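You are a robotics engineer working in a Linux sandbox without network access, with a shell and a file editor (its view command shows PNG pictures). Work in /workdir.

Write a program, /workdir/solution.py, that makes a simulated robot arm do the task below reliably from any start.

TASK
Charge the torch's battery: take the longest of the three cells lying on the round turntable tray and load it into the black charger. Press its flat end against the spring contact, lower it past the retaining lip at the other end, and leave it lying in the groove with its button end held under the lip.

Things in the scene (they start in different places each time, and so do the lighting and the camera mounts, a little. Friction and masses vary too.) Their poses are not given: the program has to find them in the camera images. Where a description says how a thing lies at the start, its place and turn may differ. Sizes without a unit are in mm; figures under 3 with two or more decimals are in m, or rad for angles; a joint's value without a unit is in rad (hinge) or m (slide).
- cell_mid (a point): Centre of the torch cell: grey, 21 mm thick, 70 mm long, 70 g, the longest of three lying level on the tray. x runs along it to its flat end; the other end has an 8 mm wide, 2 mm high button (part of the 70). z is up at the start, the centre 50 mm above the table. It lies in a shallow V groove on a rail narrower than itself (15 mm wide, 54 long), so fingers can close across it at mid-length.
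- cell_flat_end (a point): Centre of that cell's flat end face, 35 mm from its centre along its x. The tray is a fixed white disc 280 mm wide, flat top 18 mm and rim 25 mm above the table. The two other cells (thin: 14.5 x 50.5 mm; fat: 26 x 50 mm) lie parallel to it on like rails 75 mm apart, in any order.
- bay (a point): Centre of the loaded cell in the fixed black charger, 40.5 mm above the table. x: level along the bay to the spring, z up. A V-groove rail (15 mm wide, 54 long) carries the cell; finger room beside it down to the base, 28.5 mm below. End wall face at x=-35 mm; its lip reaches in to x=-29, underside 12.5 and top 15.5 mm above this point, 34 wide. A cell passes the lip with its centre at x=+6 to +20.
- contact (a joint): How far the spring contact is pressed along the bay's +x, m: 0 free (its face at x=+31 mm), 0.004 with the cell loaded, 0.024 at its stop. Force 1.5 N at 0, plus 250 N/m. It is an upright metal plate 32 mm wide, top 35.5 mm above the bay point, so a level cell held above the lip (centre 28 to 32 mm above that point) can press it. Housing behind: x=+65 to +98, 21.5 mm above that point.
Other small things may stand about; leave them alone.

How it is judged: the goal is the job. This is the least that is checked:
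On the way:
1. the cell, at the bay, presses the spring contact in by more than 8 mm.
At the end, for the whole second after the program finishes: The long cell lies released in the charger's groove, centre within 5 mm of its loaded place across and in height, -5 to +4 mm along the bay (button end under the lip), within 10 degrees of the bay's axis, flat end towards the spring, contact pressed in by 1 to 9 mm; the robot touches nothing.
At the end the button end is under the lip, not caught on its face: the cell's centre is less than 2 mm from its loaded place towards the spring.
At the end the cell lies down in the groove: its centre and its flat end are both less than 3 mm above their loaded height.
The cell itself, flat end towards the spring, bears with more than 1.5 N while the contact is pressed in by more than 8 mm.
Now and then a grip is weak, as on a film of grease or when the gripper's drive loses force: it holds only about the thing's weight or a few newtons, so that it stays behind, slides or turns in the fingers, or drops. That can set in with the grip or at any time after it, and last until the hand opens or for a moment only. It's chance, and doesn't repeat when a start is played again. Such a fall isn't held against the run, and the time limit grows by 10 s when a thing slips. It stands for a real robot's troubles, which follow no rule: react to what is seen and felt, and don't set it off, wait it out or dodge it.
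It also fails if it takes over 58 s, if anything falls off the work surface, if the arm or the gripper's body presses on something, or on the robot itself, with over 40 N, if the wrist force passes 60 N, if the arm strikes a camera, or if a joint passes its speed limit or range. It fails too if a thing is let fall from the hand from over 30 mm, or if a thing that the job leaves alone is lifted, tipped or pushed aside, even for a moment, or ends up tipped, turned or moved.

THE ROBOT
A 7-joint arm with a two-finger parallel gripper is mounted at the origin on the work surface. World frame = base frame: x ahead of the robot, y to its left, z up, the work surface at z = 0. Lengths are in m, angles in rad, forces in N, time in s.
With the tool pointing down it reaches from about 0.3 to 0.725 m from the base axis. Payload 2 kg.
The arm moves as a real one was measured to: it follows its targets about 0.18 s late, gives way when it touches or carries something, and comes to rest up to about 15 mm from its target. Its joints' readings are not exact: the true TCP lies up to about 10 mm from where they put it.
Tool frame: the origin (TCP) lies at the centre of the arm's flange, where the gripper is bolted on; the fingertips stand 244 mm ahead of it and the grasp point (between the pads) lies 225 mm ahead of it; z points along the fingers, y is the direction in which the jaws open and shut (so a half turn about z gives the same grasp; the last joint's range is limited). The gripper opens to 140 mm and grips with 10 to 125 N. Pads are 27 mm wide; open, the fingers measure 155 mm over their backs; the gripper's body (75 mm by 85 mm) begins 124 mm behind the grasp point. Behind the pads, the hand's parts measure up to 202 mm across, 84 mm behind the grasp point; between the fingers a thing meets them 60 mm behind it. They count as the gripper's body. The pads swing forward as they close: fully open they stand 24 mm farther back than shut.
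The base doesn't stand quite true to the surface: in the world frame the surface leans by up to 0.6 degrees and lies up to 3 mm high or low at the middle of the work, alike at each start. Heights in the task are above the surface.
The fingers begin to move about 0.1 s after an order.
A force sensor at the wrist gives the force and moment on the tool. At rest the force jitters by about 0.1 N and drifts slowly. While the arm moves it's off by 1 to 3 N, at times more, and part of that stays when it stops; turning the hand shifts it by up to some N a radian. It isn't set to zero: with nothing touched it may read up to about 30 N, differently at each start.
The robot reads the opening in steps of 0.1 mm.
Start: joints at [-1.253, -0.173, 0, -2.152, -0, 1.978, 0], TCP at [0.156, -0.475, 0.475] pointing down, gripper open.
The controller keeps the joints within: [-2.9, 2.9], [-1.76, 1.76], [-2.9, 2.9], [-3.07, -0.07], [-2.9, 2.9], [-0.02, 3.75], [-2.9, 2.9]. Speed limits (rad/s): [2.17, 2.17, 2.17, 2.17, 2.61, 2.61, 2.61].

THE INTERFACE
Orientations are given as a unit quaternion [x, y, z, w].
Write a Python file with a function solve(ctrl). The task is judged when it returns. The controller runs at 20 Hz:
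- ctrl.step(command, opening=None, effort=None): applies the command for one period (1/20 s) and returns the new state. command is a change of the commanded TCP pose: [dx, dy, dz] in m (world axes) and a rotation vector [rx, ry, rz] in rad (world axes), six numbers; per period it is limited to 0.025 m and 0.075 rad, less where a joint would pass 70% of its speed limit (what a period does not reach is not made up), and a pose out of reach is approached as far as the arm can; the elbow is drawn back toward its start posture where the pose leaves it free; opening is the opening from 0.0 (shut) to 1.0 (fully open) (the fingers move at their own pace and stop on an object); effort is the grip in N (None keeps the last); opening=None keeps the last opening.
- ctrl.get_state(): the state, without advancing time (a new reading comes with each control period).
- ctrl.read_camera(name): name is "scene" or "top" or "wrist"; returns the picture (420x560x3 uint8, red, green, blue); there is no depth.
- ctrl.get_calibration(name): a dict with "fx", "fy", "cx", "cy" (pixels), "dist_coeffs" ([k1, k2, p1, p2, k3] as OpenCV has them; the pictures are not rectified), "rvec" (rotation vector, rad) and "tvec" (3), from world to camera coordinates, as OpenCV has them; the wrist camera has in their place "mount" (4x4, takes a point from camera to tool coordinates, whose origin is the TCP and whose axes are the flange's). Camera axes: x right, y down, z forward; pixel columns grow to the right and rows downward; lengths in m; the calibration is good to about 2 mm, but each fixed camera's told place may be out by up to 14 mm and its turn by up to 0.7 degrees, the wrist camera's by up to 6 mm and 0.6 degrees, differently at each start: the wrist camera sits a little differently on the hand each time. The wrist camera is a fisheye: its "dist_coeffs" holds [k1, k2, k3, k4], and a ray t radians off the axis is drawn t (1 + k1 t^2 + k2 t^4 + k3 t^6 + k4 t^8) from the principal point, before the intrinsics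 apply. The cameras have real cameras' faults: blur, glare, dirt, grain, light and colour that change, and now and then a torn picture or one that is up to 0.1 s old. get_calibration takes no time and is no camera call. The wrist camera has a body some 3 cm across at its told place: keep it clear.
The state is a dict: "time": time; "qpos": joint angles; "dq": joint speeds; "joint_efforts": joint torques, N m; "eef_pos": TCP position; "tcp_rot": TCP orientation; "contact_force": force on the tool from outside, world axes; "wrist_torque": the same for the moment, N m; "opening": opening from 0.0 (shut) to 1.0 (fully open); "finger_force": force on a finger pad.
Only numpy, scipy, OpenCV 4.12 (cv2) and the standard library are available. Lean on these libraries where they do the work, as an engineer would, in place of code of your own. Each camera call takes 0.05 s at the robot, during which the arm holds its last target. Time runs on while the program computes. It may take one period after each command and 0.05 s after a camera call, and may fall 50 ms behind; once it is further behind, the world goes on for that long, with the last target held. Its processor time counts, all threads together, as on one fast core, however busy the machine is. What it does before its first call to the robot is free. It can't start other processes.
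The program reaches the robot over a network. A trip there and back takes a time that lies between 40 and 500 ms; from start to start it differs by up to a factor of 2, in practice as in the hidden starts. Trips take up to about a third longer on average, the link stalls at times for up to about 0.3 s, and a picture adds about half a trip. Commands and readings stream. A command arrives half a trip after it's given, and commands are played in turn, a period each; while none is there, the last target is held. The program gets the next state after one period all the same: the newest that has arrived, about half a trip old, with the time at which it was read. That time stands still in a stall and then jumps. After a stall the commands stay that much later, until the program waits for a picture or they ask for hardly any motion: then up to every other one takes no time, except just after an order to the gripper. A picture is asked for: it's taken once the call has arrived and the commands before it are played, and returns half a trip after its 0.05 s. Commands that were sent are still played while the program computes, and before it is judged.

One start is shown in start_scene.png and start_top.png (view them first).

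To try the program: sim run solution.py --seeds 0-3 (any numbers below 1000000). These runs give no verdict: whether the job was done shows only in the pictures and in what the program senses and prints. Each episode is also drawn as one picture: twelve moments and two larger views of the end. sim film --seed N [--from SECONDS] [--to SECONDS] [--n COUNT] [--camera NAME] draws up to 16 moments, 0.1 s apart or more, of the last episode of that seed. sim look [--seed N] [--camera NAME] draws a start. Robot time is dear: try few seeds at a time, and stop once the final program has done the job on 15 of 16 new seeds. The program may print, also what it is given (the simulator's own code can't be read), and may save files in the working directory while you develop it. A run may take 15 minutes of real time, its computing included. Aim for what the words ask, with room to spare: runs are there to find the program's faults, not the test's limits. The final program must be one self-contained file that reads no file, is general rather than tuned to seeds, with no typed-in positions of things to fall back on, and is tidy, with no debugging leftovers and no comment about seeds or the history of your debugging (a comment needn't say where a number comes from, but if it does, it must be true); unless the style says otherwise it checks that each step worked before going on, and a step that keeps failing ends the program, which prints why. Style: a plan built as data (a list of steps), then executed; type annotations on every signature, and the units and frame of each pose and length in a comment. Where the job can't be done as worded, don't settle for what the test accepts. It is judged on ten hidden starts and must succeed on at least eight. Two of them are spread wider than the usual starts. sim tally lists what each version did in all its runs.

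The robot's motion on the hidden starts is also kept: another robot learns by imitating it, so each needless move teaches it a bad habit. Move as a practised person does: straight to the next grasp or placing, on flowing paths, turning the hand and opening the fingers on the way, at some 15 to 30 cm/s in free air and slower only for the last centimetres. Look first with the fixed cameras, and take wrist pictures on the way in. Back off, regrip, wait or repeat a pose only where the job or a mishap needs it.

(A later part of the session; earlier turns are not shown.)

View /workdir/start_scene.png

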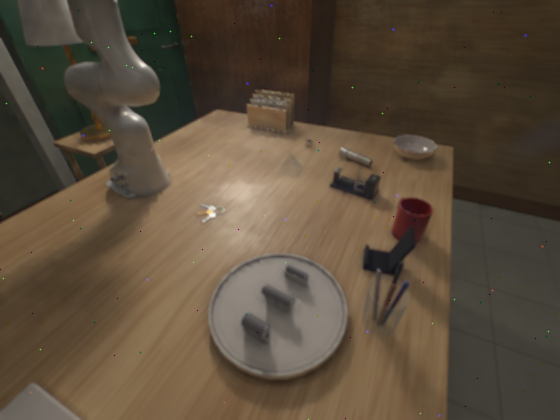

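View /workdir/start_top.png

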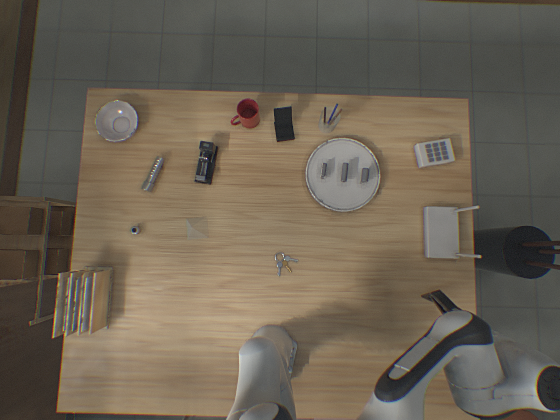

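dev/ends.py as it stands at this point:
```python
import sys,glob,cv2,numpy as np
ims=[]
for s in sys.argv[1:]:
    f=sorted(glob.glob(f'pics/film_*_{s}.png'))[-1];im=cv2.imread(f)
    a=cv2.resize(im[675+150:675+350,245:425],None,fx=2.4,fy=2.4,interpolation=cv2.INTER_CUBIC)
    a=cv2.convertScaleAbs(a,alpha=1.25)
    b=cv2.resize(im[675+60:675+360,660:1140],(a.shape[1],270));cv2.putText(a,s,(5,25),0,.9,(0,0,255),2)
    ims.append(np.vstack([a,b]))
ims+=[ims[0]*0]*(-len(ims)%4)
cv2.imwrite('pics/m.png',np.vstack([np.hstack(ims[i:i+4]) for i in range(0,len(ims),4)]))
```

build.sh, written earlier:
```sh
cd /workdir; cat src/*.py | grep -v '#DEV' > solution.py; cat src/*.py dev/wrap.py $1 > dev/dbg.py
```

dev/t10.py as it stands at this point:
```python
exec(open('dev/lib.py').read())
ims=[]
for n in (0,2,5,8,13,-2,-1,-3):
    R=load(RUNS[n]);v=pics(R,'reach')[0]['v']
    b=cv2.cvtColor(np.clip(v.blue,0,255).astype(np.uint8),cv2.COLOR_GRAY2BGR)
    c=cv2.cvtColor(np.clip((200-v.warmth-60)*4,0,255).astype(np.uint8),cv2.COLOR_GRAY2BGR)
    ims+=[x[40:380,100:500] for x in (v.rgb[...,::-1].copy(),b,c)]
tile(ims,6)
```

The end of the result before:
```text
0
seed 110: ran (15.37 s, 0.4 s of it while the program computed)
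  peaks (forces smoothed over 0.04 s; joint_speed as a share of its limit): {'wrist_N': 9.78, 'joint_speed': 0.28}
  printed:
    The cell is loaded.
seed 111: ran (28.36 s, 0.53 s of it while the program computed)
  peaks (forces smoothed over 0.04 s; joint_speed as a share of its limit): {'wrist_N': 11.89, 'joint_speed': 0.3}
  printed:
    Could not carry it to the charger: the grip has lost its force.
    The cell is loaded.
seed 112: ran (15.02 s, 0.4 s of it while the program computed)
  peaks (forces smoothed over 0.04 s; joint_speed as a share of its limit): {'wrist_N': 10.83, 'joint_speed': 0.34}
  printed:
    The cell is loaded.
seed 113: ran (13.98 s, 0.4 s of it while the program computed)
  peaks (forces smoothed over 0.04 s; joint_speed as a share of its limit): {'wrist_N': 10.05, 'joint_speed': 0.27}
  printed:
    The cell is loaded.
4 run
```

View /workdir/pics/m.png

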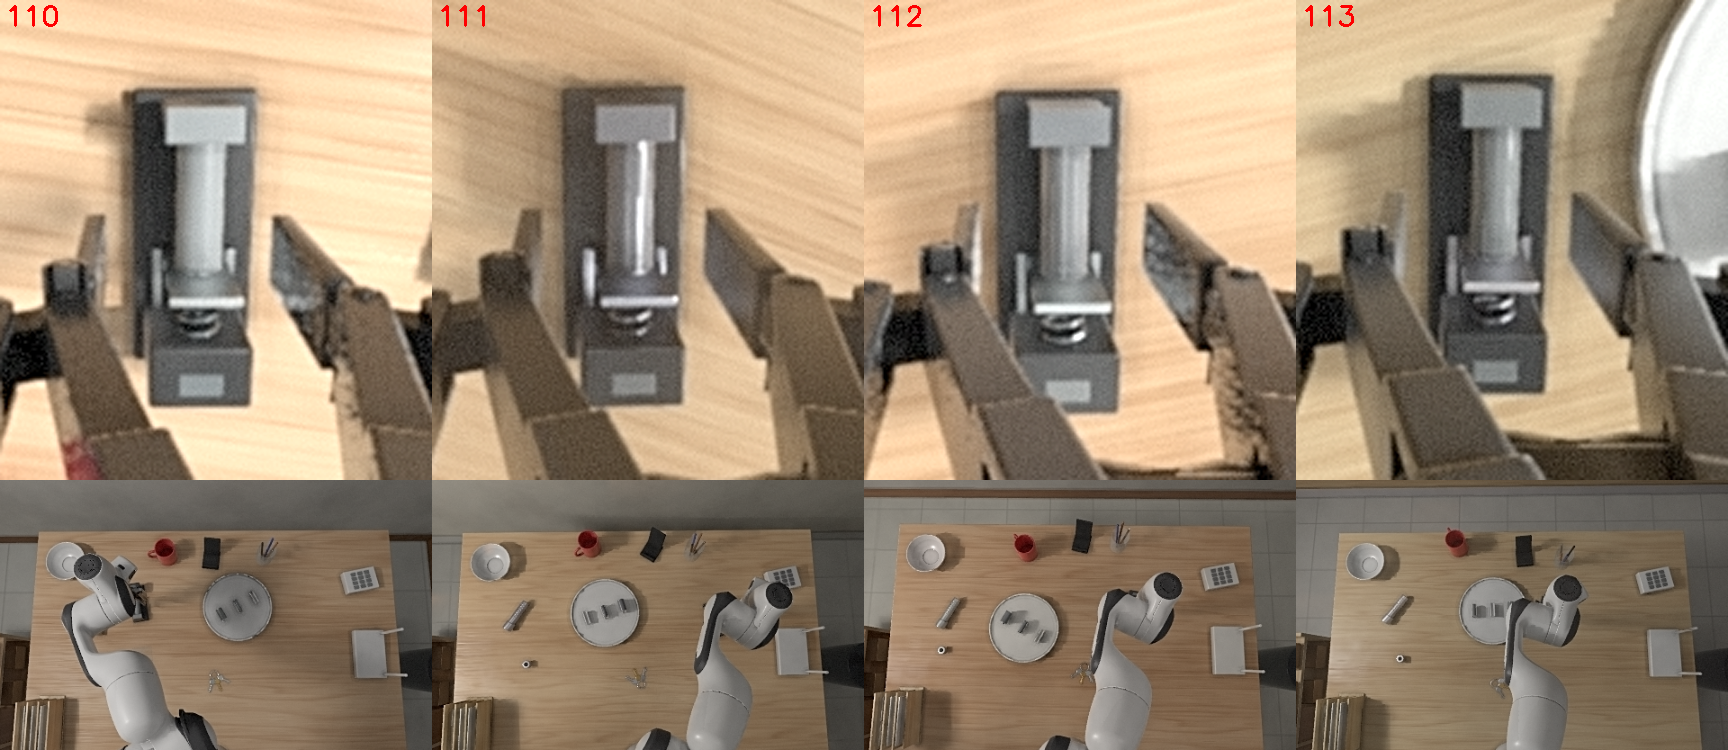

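```bash
cd /workdir && sim run solution.py --seeds 114-119 | grep -v drawn;  python3 dev/ends.py 114 115 116 117 118 119
```

View /workdir/pics/m.png

```text
seed 114: ran (14.71 s, 0.52 s of it while the program computed)
  peaks (forces smoothed over 0.04 s; joint_speed as a share of its limit): {'wrist_N': 12.49, 'joint_speed': 0.26}
  printed:
    The cell is loaded.
seed 115: ran (14.33 s, 0.46 s of it while the program computed)
  peaks (forces smoothed over 0.04 s; joint_speed as a share of its limit): {'wrist_N': 11.17, 'joint_speed': 0.48}
  printed:
    The cell is loaded.
seed 116: ran (16.02 s, 0.39 s of it while the program computed)
  peaks (forces smoothed over 0.04 s; joint_speed as a share of its limit): {'wrist_N': 11.3, 'joint_speed': 0.33}
  printed:
    The cell is loaded.
seed 117: ran (26.79 s, 0.55 s of it while the program computed)
  peaks (forces smoothed over 0.04 s; joint_speed as a share of its limit): {'wrist_N': 10.71, 'joint_speed': 0.33}
  printed:
    Could not carry it to the charger: the cell has slid towards the fingertips.
    The cell is loaded.
seed 118: ran (14.73 s, 0.48 s of it while the program computed)
  peaks (forces smoothed over 0.04 s; joint_speed as a share of its limit): {'wrist_N': 10.0, 'joint_speed': 0.45}
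  printed:
    The cell is loaded.
seed 119: ran (15.6 s, 0.46 s of it while the program computed)
  peaks (forces smoothed over 0.04 s; joint_speed as a share of its limit): {'wrist_N': 10.05, 'joint_speed': 0.29}
  printed:
    The cell is loaded.
6 run
```

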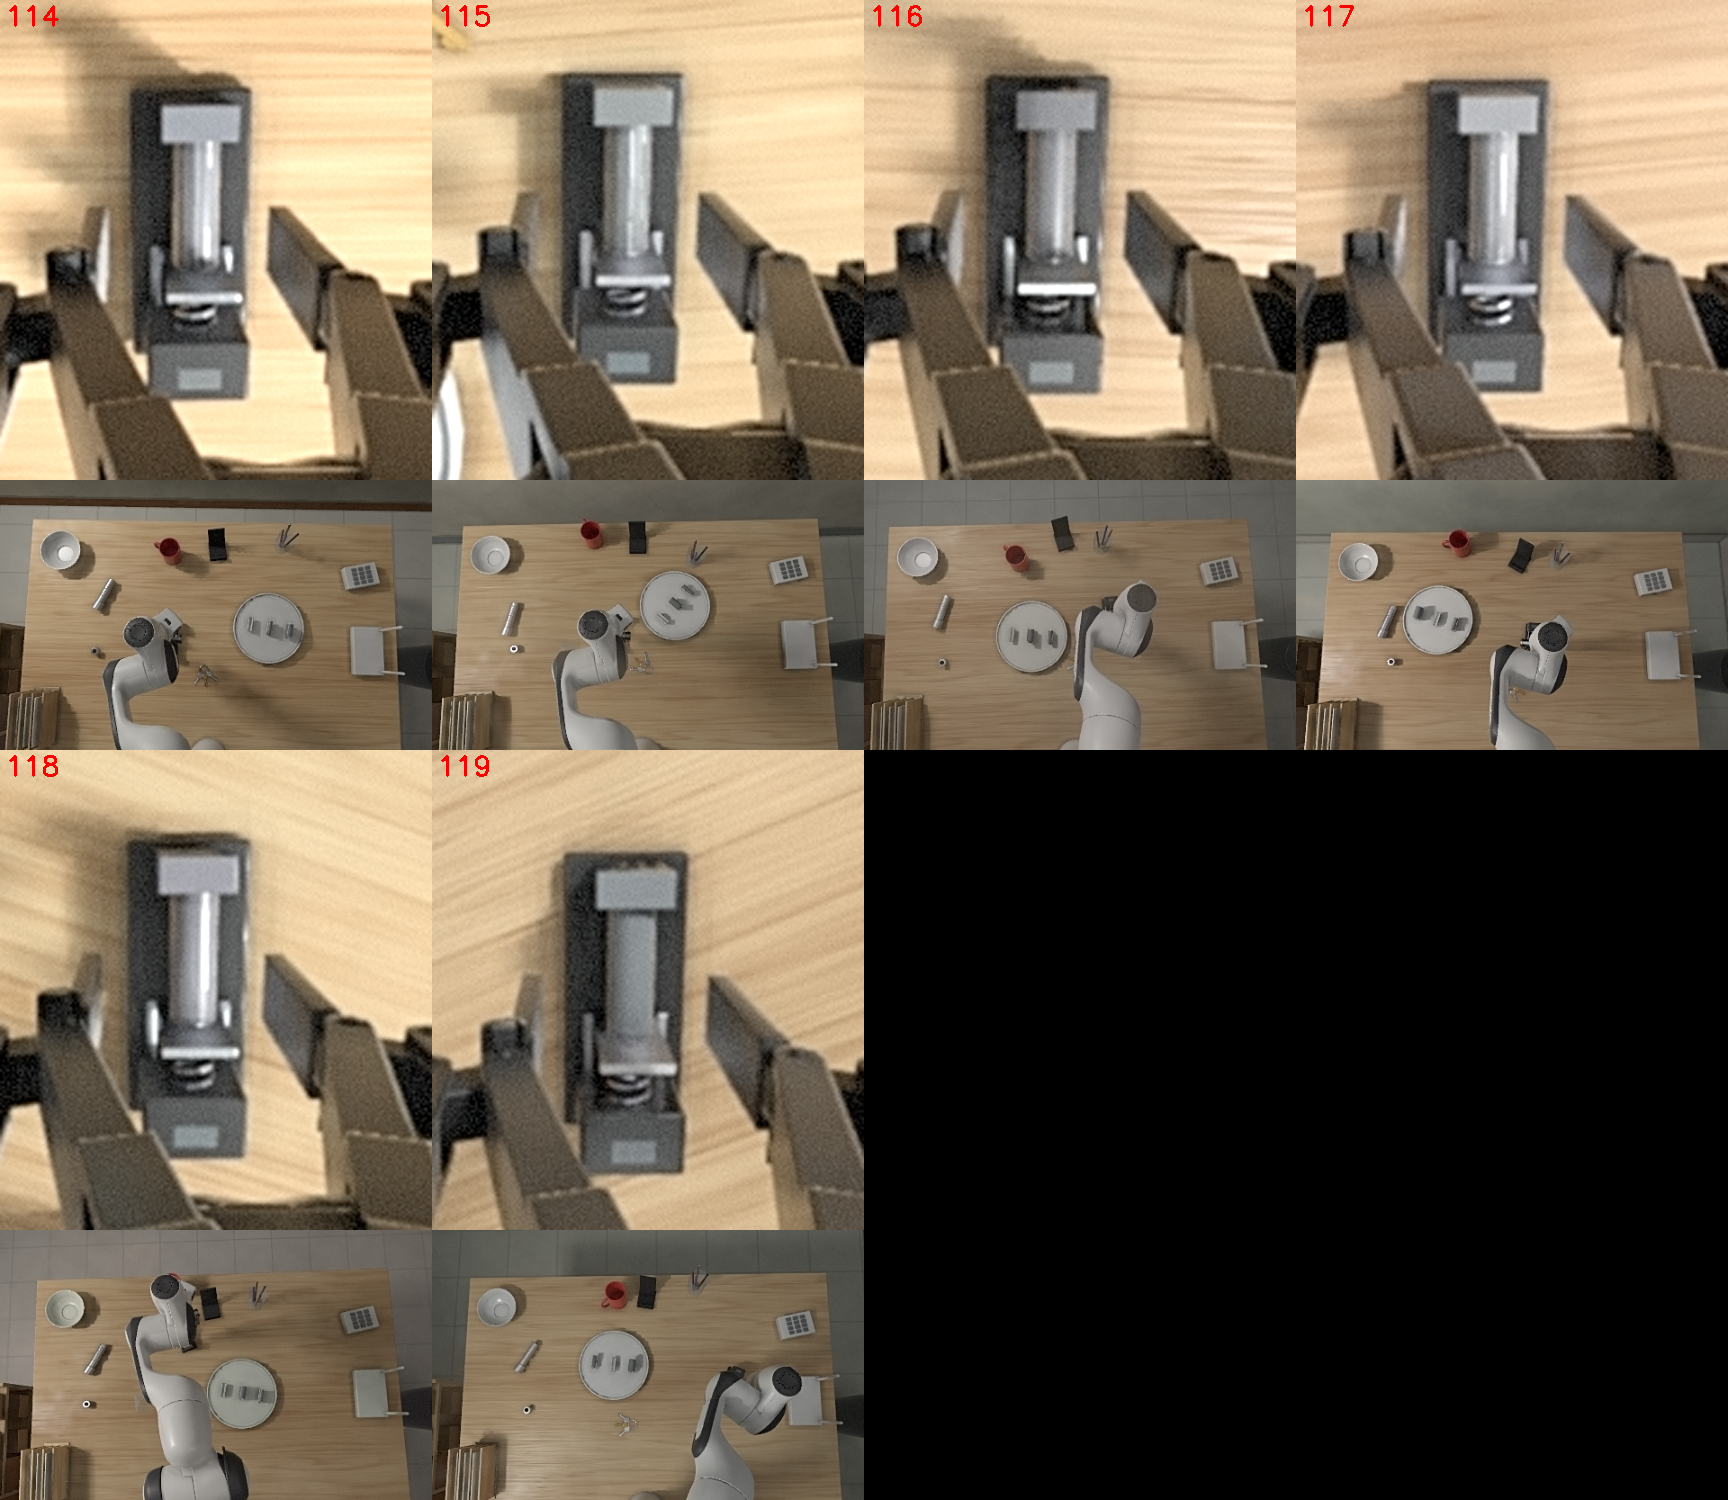

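```bash
cd /workdir && sim film --seed 117 --from 6 --to 13.5 --n 16 --camera wrist; cp $(ls -t pics/part_*_117.png | head -1) pics/p.png; sim run solution.py --seeds 120-125 | grep -v drawn;  python3 dev/ends.py 120 121 122 123 124 125; sim tally | tail -12
```

View /workdir/pics/p.png

View /workdir/pics/m.png

```text
picture: /workdir/pics/part_8_117.png
seed 120: ran (11.67 s, 0.92 s of it while the program computed)
  peaks (forces smoothed over 0.04 s; joint_speed as a share of its limit): {'wrist_N': 3.13, 'joint_speed': 0.28}
  printed:
    Could not reach over the tray: the wrist camera does not show the tray.
    Could not reach over the tray: the wrist camera does not show the tray.
    Could not reach over the tray: the wrist camera does not show the tray.
    Could not reach over the tray: the wrist camera does not show the tray.
    Giving up: this step has failed 4 times.
seed 121: ran (39.31 s, 0.62 s of it while the program computed)
  peaks (forces smoothed over 0.04 s; joint_speed as a share of its limit): {'wrist_N': 11.62, 'joint_speed': 0.35}
  printed:
    Could not carry it to the charger: the grip has lost its force.
    Could not carry it to the charger: the grip has lost its force.
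    The cell is loaded.
seed 122: ran (17.7 s, 0.37 s of it while the program computed)
  peaks (forces smoothed over 0.04 s; joint_speed as a share of its limit): {'wrist_N': 9.79, 'joint_speed': 0.29}
  printed:
    The cell is loaded.
seed 123: ran (13.62 s, 0.39 s of it while the program computed)
  peaks (forces smoothed over 0.04 s; joint_speed as a share of its limit): {'wrist_N': 11.69, 'joint_speed': 0.2}
  printed:
    The cell is loaded.
seed 124: ran (14.29 s, 0.37 s of it while the program computed)
  peaks (forces smoothed over 0.04 s; joint_speed as a share of its limit): {'wrist_N': 10.08, 'joint_speed': 0.29}
  printed:
    The cell is loaded.
seed 125: ran (14.83 s, 0.5 s of it while the program computed)
  peaks (forces smoothed over 0.04 s; joint_speed as a share of its limit): {'wrist_N': 10.53, 'joint_speed': 0.36}
  printed:
    The cell is loaded.
6 run
version 7, dev/dbg.py: 1 runs, on seeds 12; peak wrist force 8 N, highest fall 36 mm, largest shift of a thing to be left alone 0 mm
version 8, dev/dbg.py: 1 runs, on seeds 14; peak wrist force 11 N, highest fall 12 mm, largest shift of a thing to be left alone 0 mm
version 9, dev/dbg.py: 1 runs, on seeds 15; peak wrist force 11 N, highest fall 0 mm, largest shift of a thing to be left alone 0 mm
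version 10, dev/dbg.py: 1 runs, on seeds 16; peak wrist force 10 N, highest fall 0 mm, largest shift of a thing to be left alone 0 mm
version 11, dev/dbg.py: 1 runs, on seeds 19; peak wrist force 15 N, highest fall 2 mm, largest shift of a thing to be left alone 1 mm
version 12, dev/dbg.py: 1 runs, on seeds 20; peak wrist force 10 N, highest fall 25 mm, largest shift of a thing to be left alone 0 mm
version 13, dev/dbg.py: 1 runs, on seeds 19; peak wrist force 12 N, highest fall 0 mm, largest shift of a thing to be left alone 0 mm
version 14, solution.py: 10 runs, on seeds 100-109; peak wrist force 15 N, highest fall 0 mm, largest shift of a thing to be left alone 0 mm
version 15, dev/dbg.py: 2 runs, on seeds 105-106; peak wrist force 14 N, highest fall 0 mm, largest shift of a thing to be left alone 0 mm
version 16, dev/dbg.py: 2 runs, on seeds 105-106; peak wrist force 12 N, highest fall 0 mm, largest shift of a thing to be left alone 0 mm
version 17, dev/dbg.py: 1 runs, on seeds 106; peak wrist force 12 N, highest fall 0 mm, largest shift of a thing to be left alone 0 mm
version 18, solution.py as it stands: 16 runs, on seeds 110-125; peak wrist force 12 N, highest fall 3 mm, largest shift of a thing to be left alone 0 mm
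```

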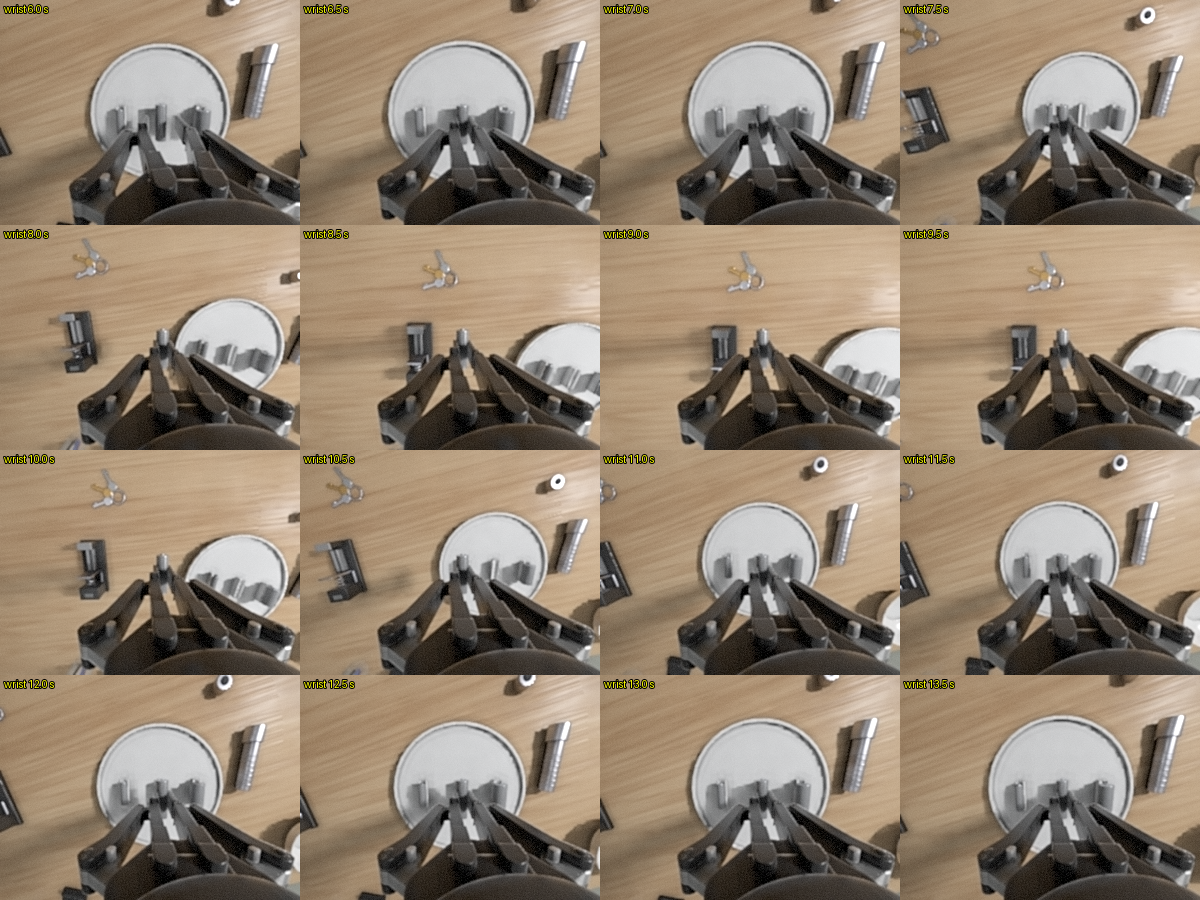

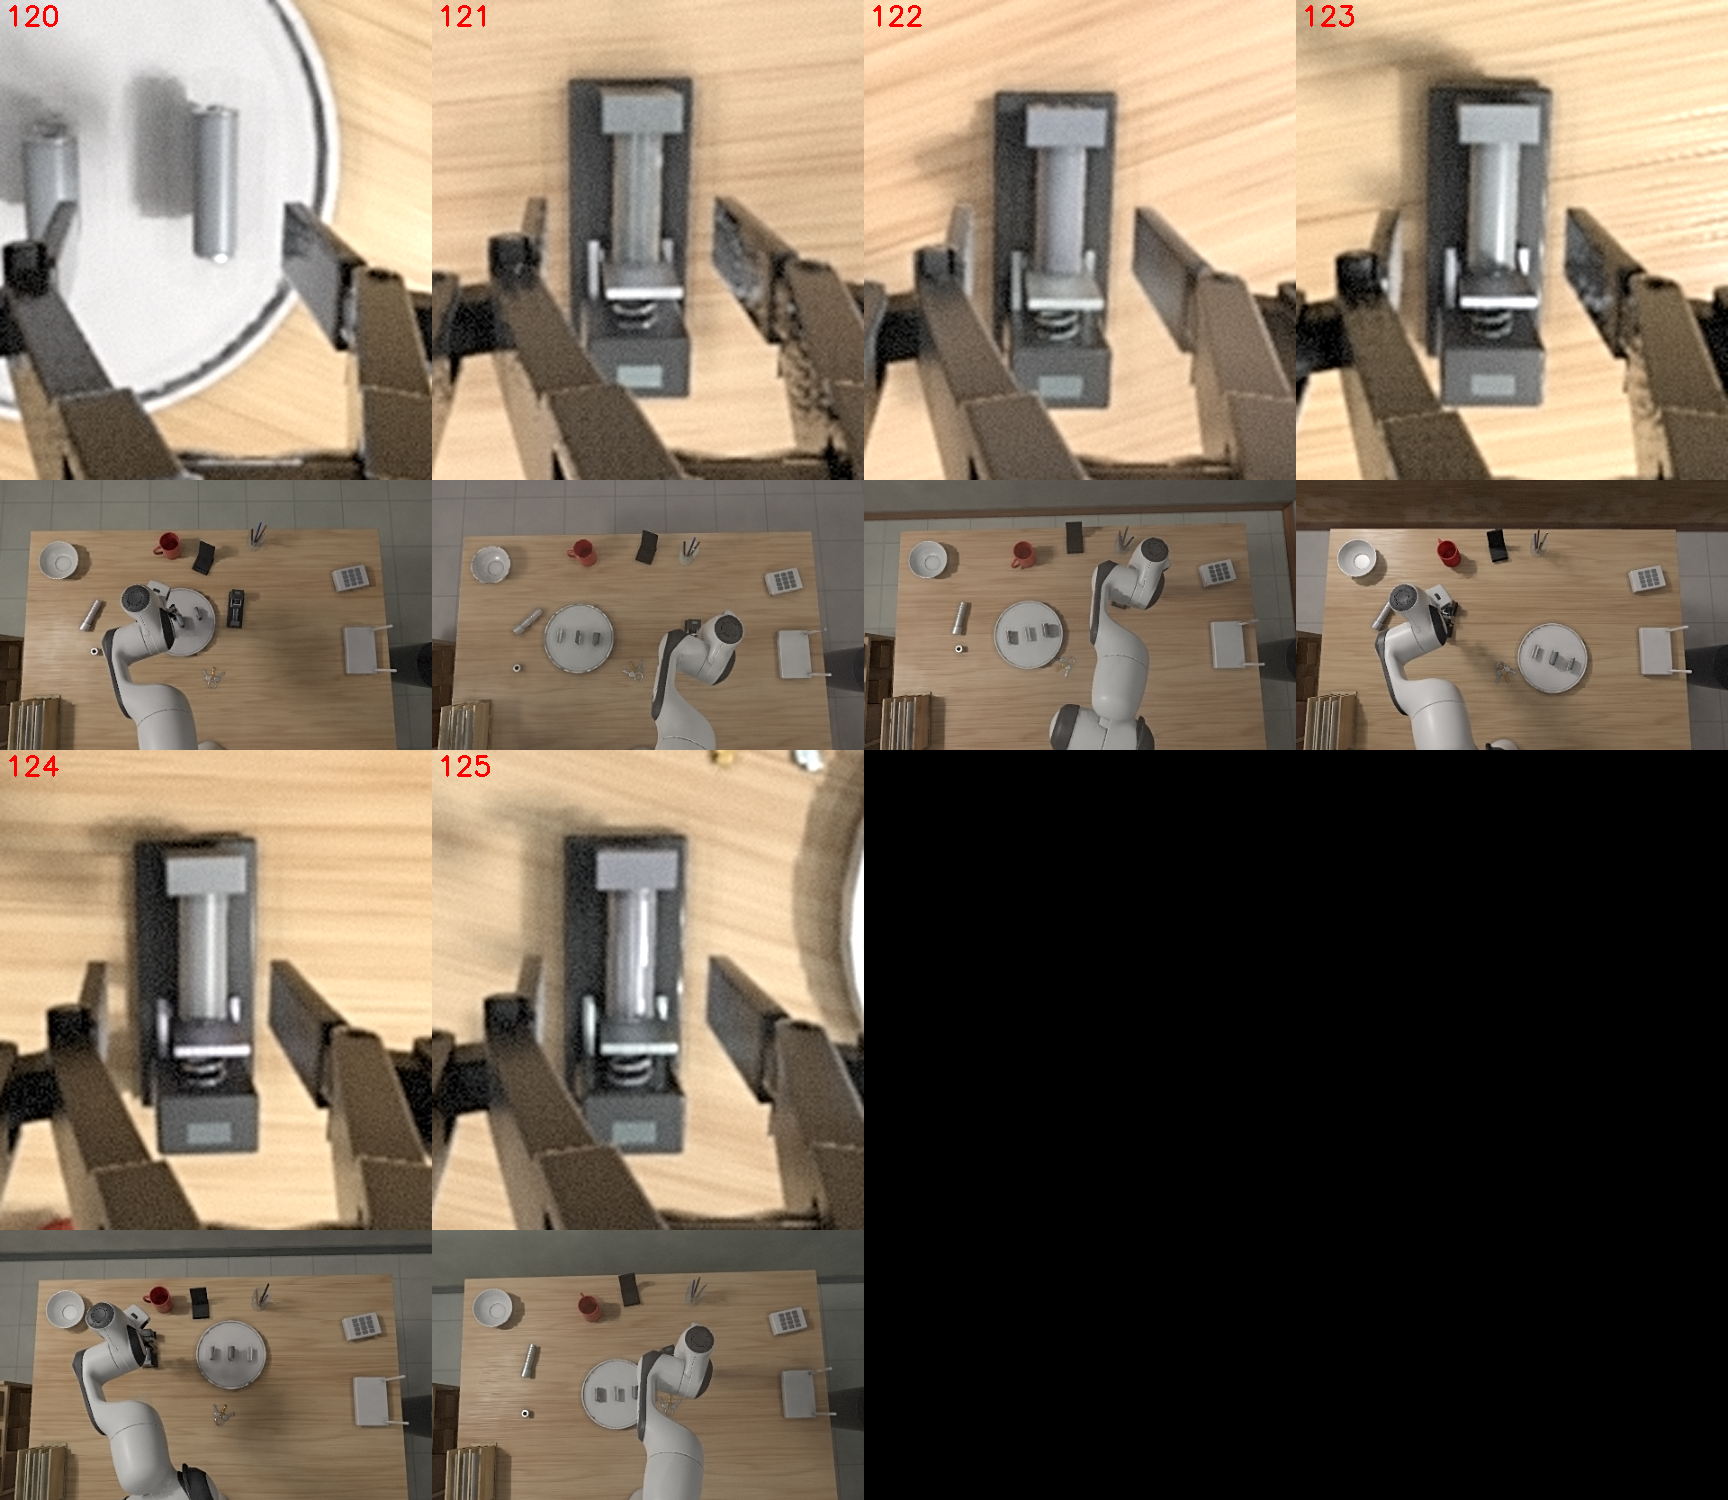

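```bash
cd /workdir && cat > dev/t17.py <<'E'
exec(open('dev/lib.py').read())
rgb=cv2.resize(cv2.imread(sorted(glob.glob('pics/film_*_120.png'))[-1])[675:,:600,::-1],(560,420),interpolation=cv2.INTER_AREA)
ims=[]
for n in(0,1,4,7,10,11,13):
    d=pickle.load(open(RUNS[n],'rb'));r=pics(load(RUNS[n]),'reach')[0]
    v=View(rgb,d['cal']['wrist'],r['camera']);v.blocks=r['v'].blocks
    rough=measure_tray(r['v'],find_row(r['v'],Tray(*r['tray'])),range(3))[0]
    A=find_row(v,rough);T,s=measure_tray(v,A,range(3));print(n,'%.2f'%s,T.slots,twist(rough.frame,T.frame)*1e3)
    e=joined([rim_edges(120).placed(T.frame)]+[o.placed(T.cell(i)) for i,o in enumerate(row_edges(v,T,1))])
    ims.append(draw(v,e,f=2))
tile(ims[:3],3)
E
python3 dev/t17.py; cp solution.py /tmp/s.py; sh build.sh; cmp solution.py /tmp/s.py && echo unchanged; rm -rf src_v1; sim tally | tail -1
```

View /workdir/pics/m.png

```text
0 0.21 (0, 1, -1) [  2.06 -22.55   2.79   0.91   0.92  48.27]
1 0.15 (0, 1, -1) [ 17.19  -6.64   1.87   2.4   -2.13 110.56]
4 0.21 (1, 0, -1) [ 19.56 -14.73   6.06   1.75  -3.58  94.09]
7 0.20 (1, 0, -1) [-16.22 -13.31   3.21   1.13  -3.16 102.83]
10 0.19 (1, 0, -1) [ 15.23 -18.68   7.44   3.62  -2.22  50.66]
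11 0.18 (1, 0, -1) [14.57 -6.6   2.63  3.5  -0.51 48.38]
13 0.19 (1, 0, -1) [ 6.15 -6.63  1.16  3.27 -2.87 55.05]
unchanged
version 18, solution.py as it stands: 16 runs, on seeds 110-125; peak wrist force 12 N, highest fall 3 mm, largest shift of a thing to be left alone 0 mm
```

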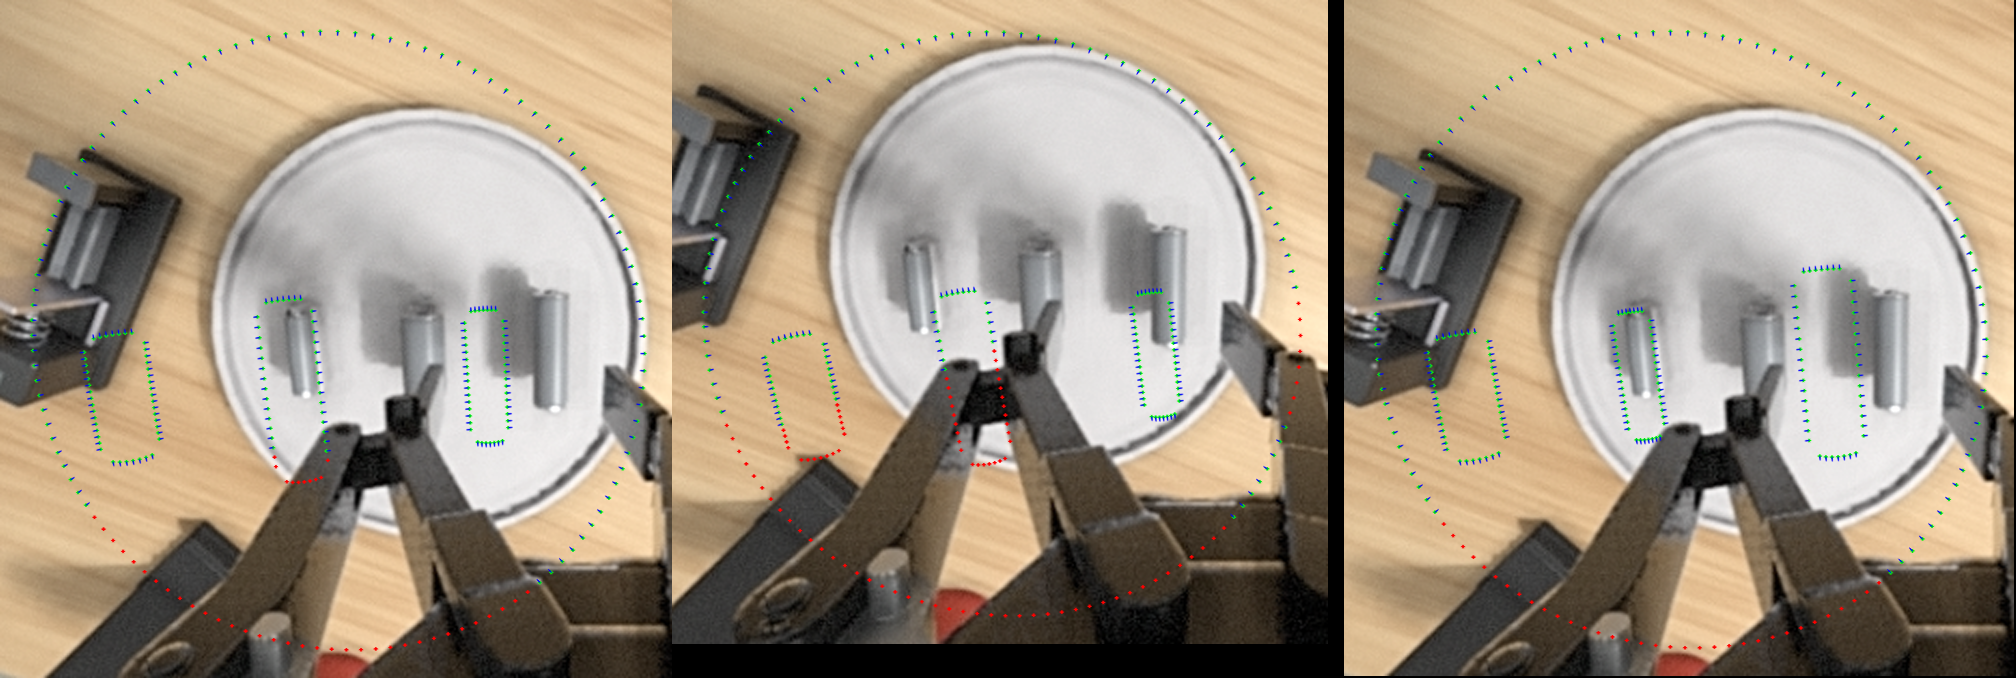

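```bash
cd /workdir && sed -i "s|^ims=\[\]|rgb=cv2.warpAffine(rgb,cv2.getRotationMatrix2D((280,210),0,1.42),(560,420))\nims=[]|" dev/t17.py && python3 dev/t17.py
```

```text
0 0.66 (0, 1, -1) [-19.66   3.72  -8.28   7.99   4.63  23.59]
1 0.64 (0, -1, 1) [-17.56  12.26   1.44  10.39  -1.19  29.09]
4 0.69 (-1, 1, 0) [-3.49  8.54 -3.41  9.09  6.89 35.88]
7 0.64 (0, 1, -1) [-7.78 17.97 -4.5   9.81 -4.81 48.23]
10 0.64 (0, -1, 1) [ -1.97   9.    -3.17  12.32   9.57 -20.7 ]
11 0.65 (0, -1, 1) [-1.81 21.69 -6.64  9.    3.27 19.43]
13 0.68 (-1, 1, 0) [ 1.2  25.33 -7.39  8.    1.82  5.74]
```

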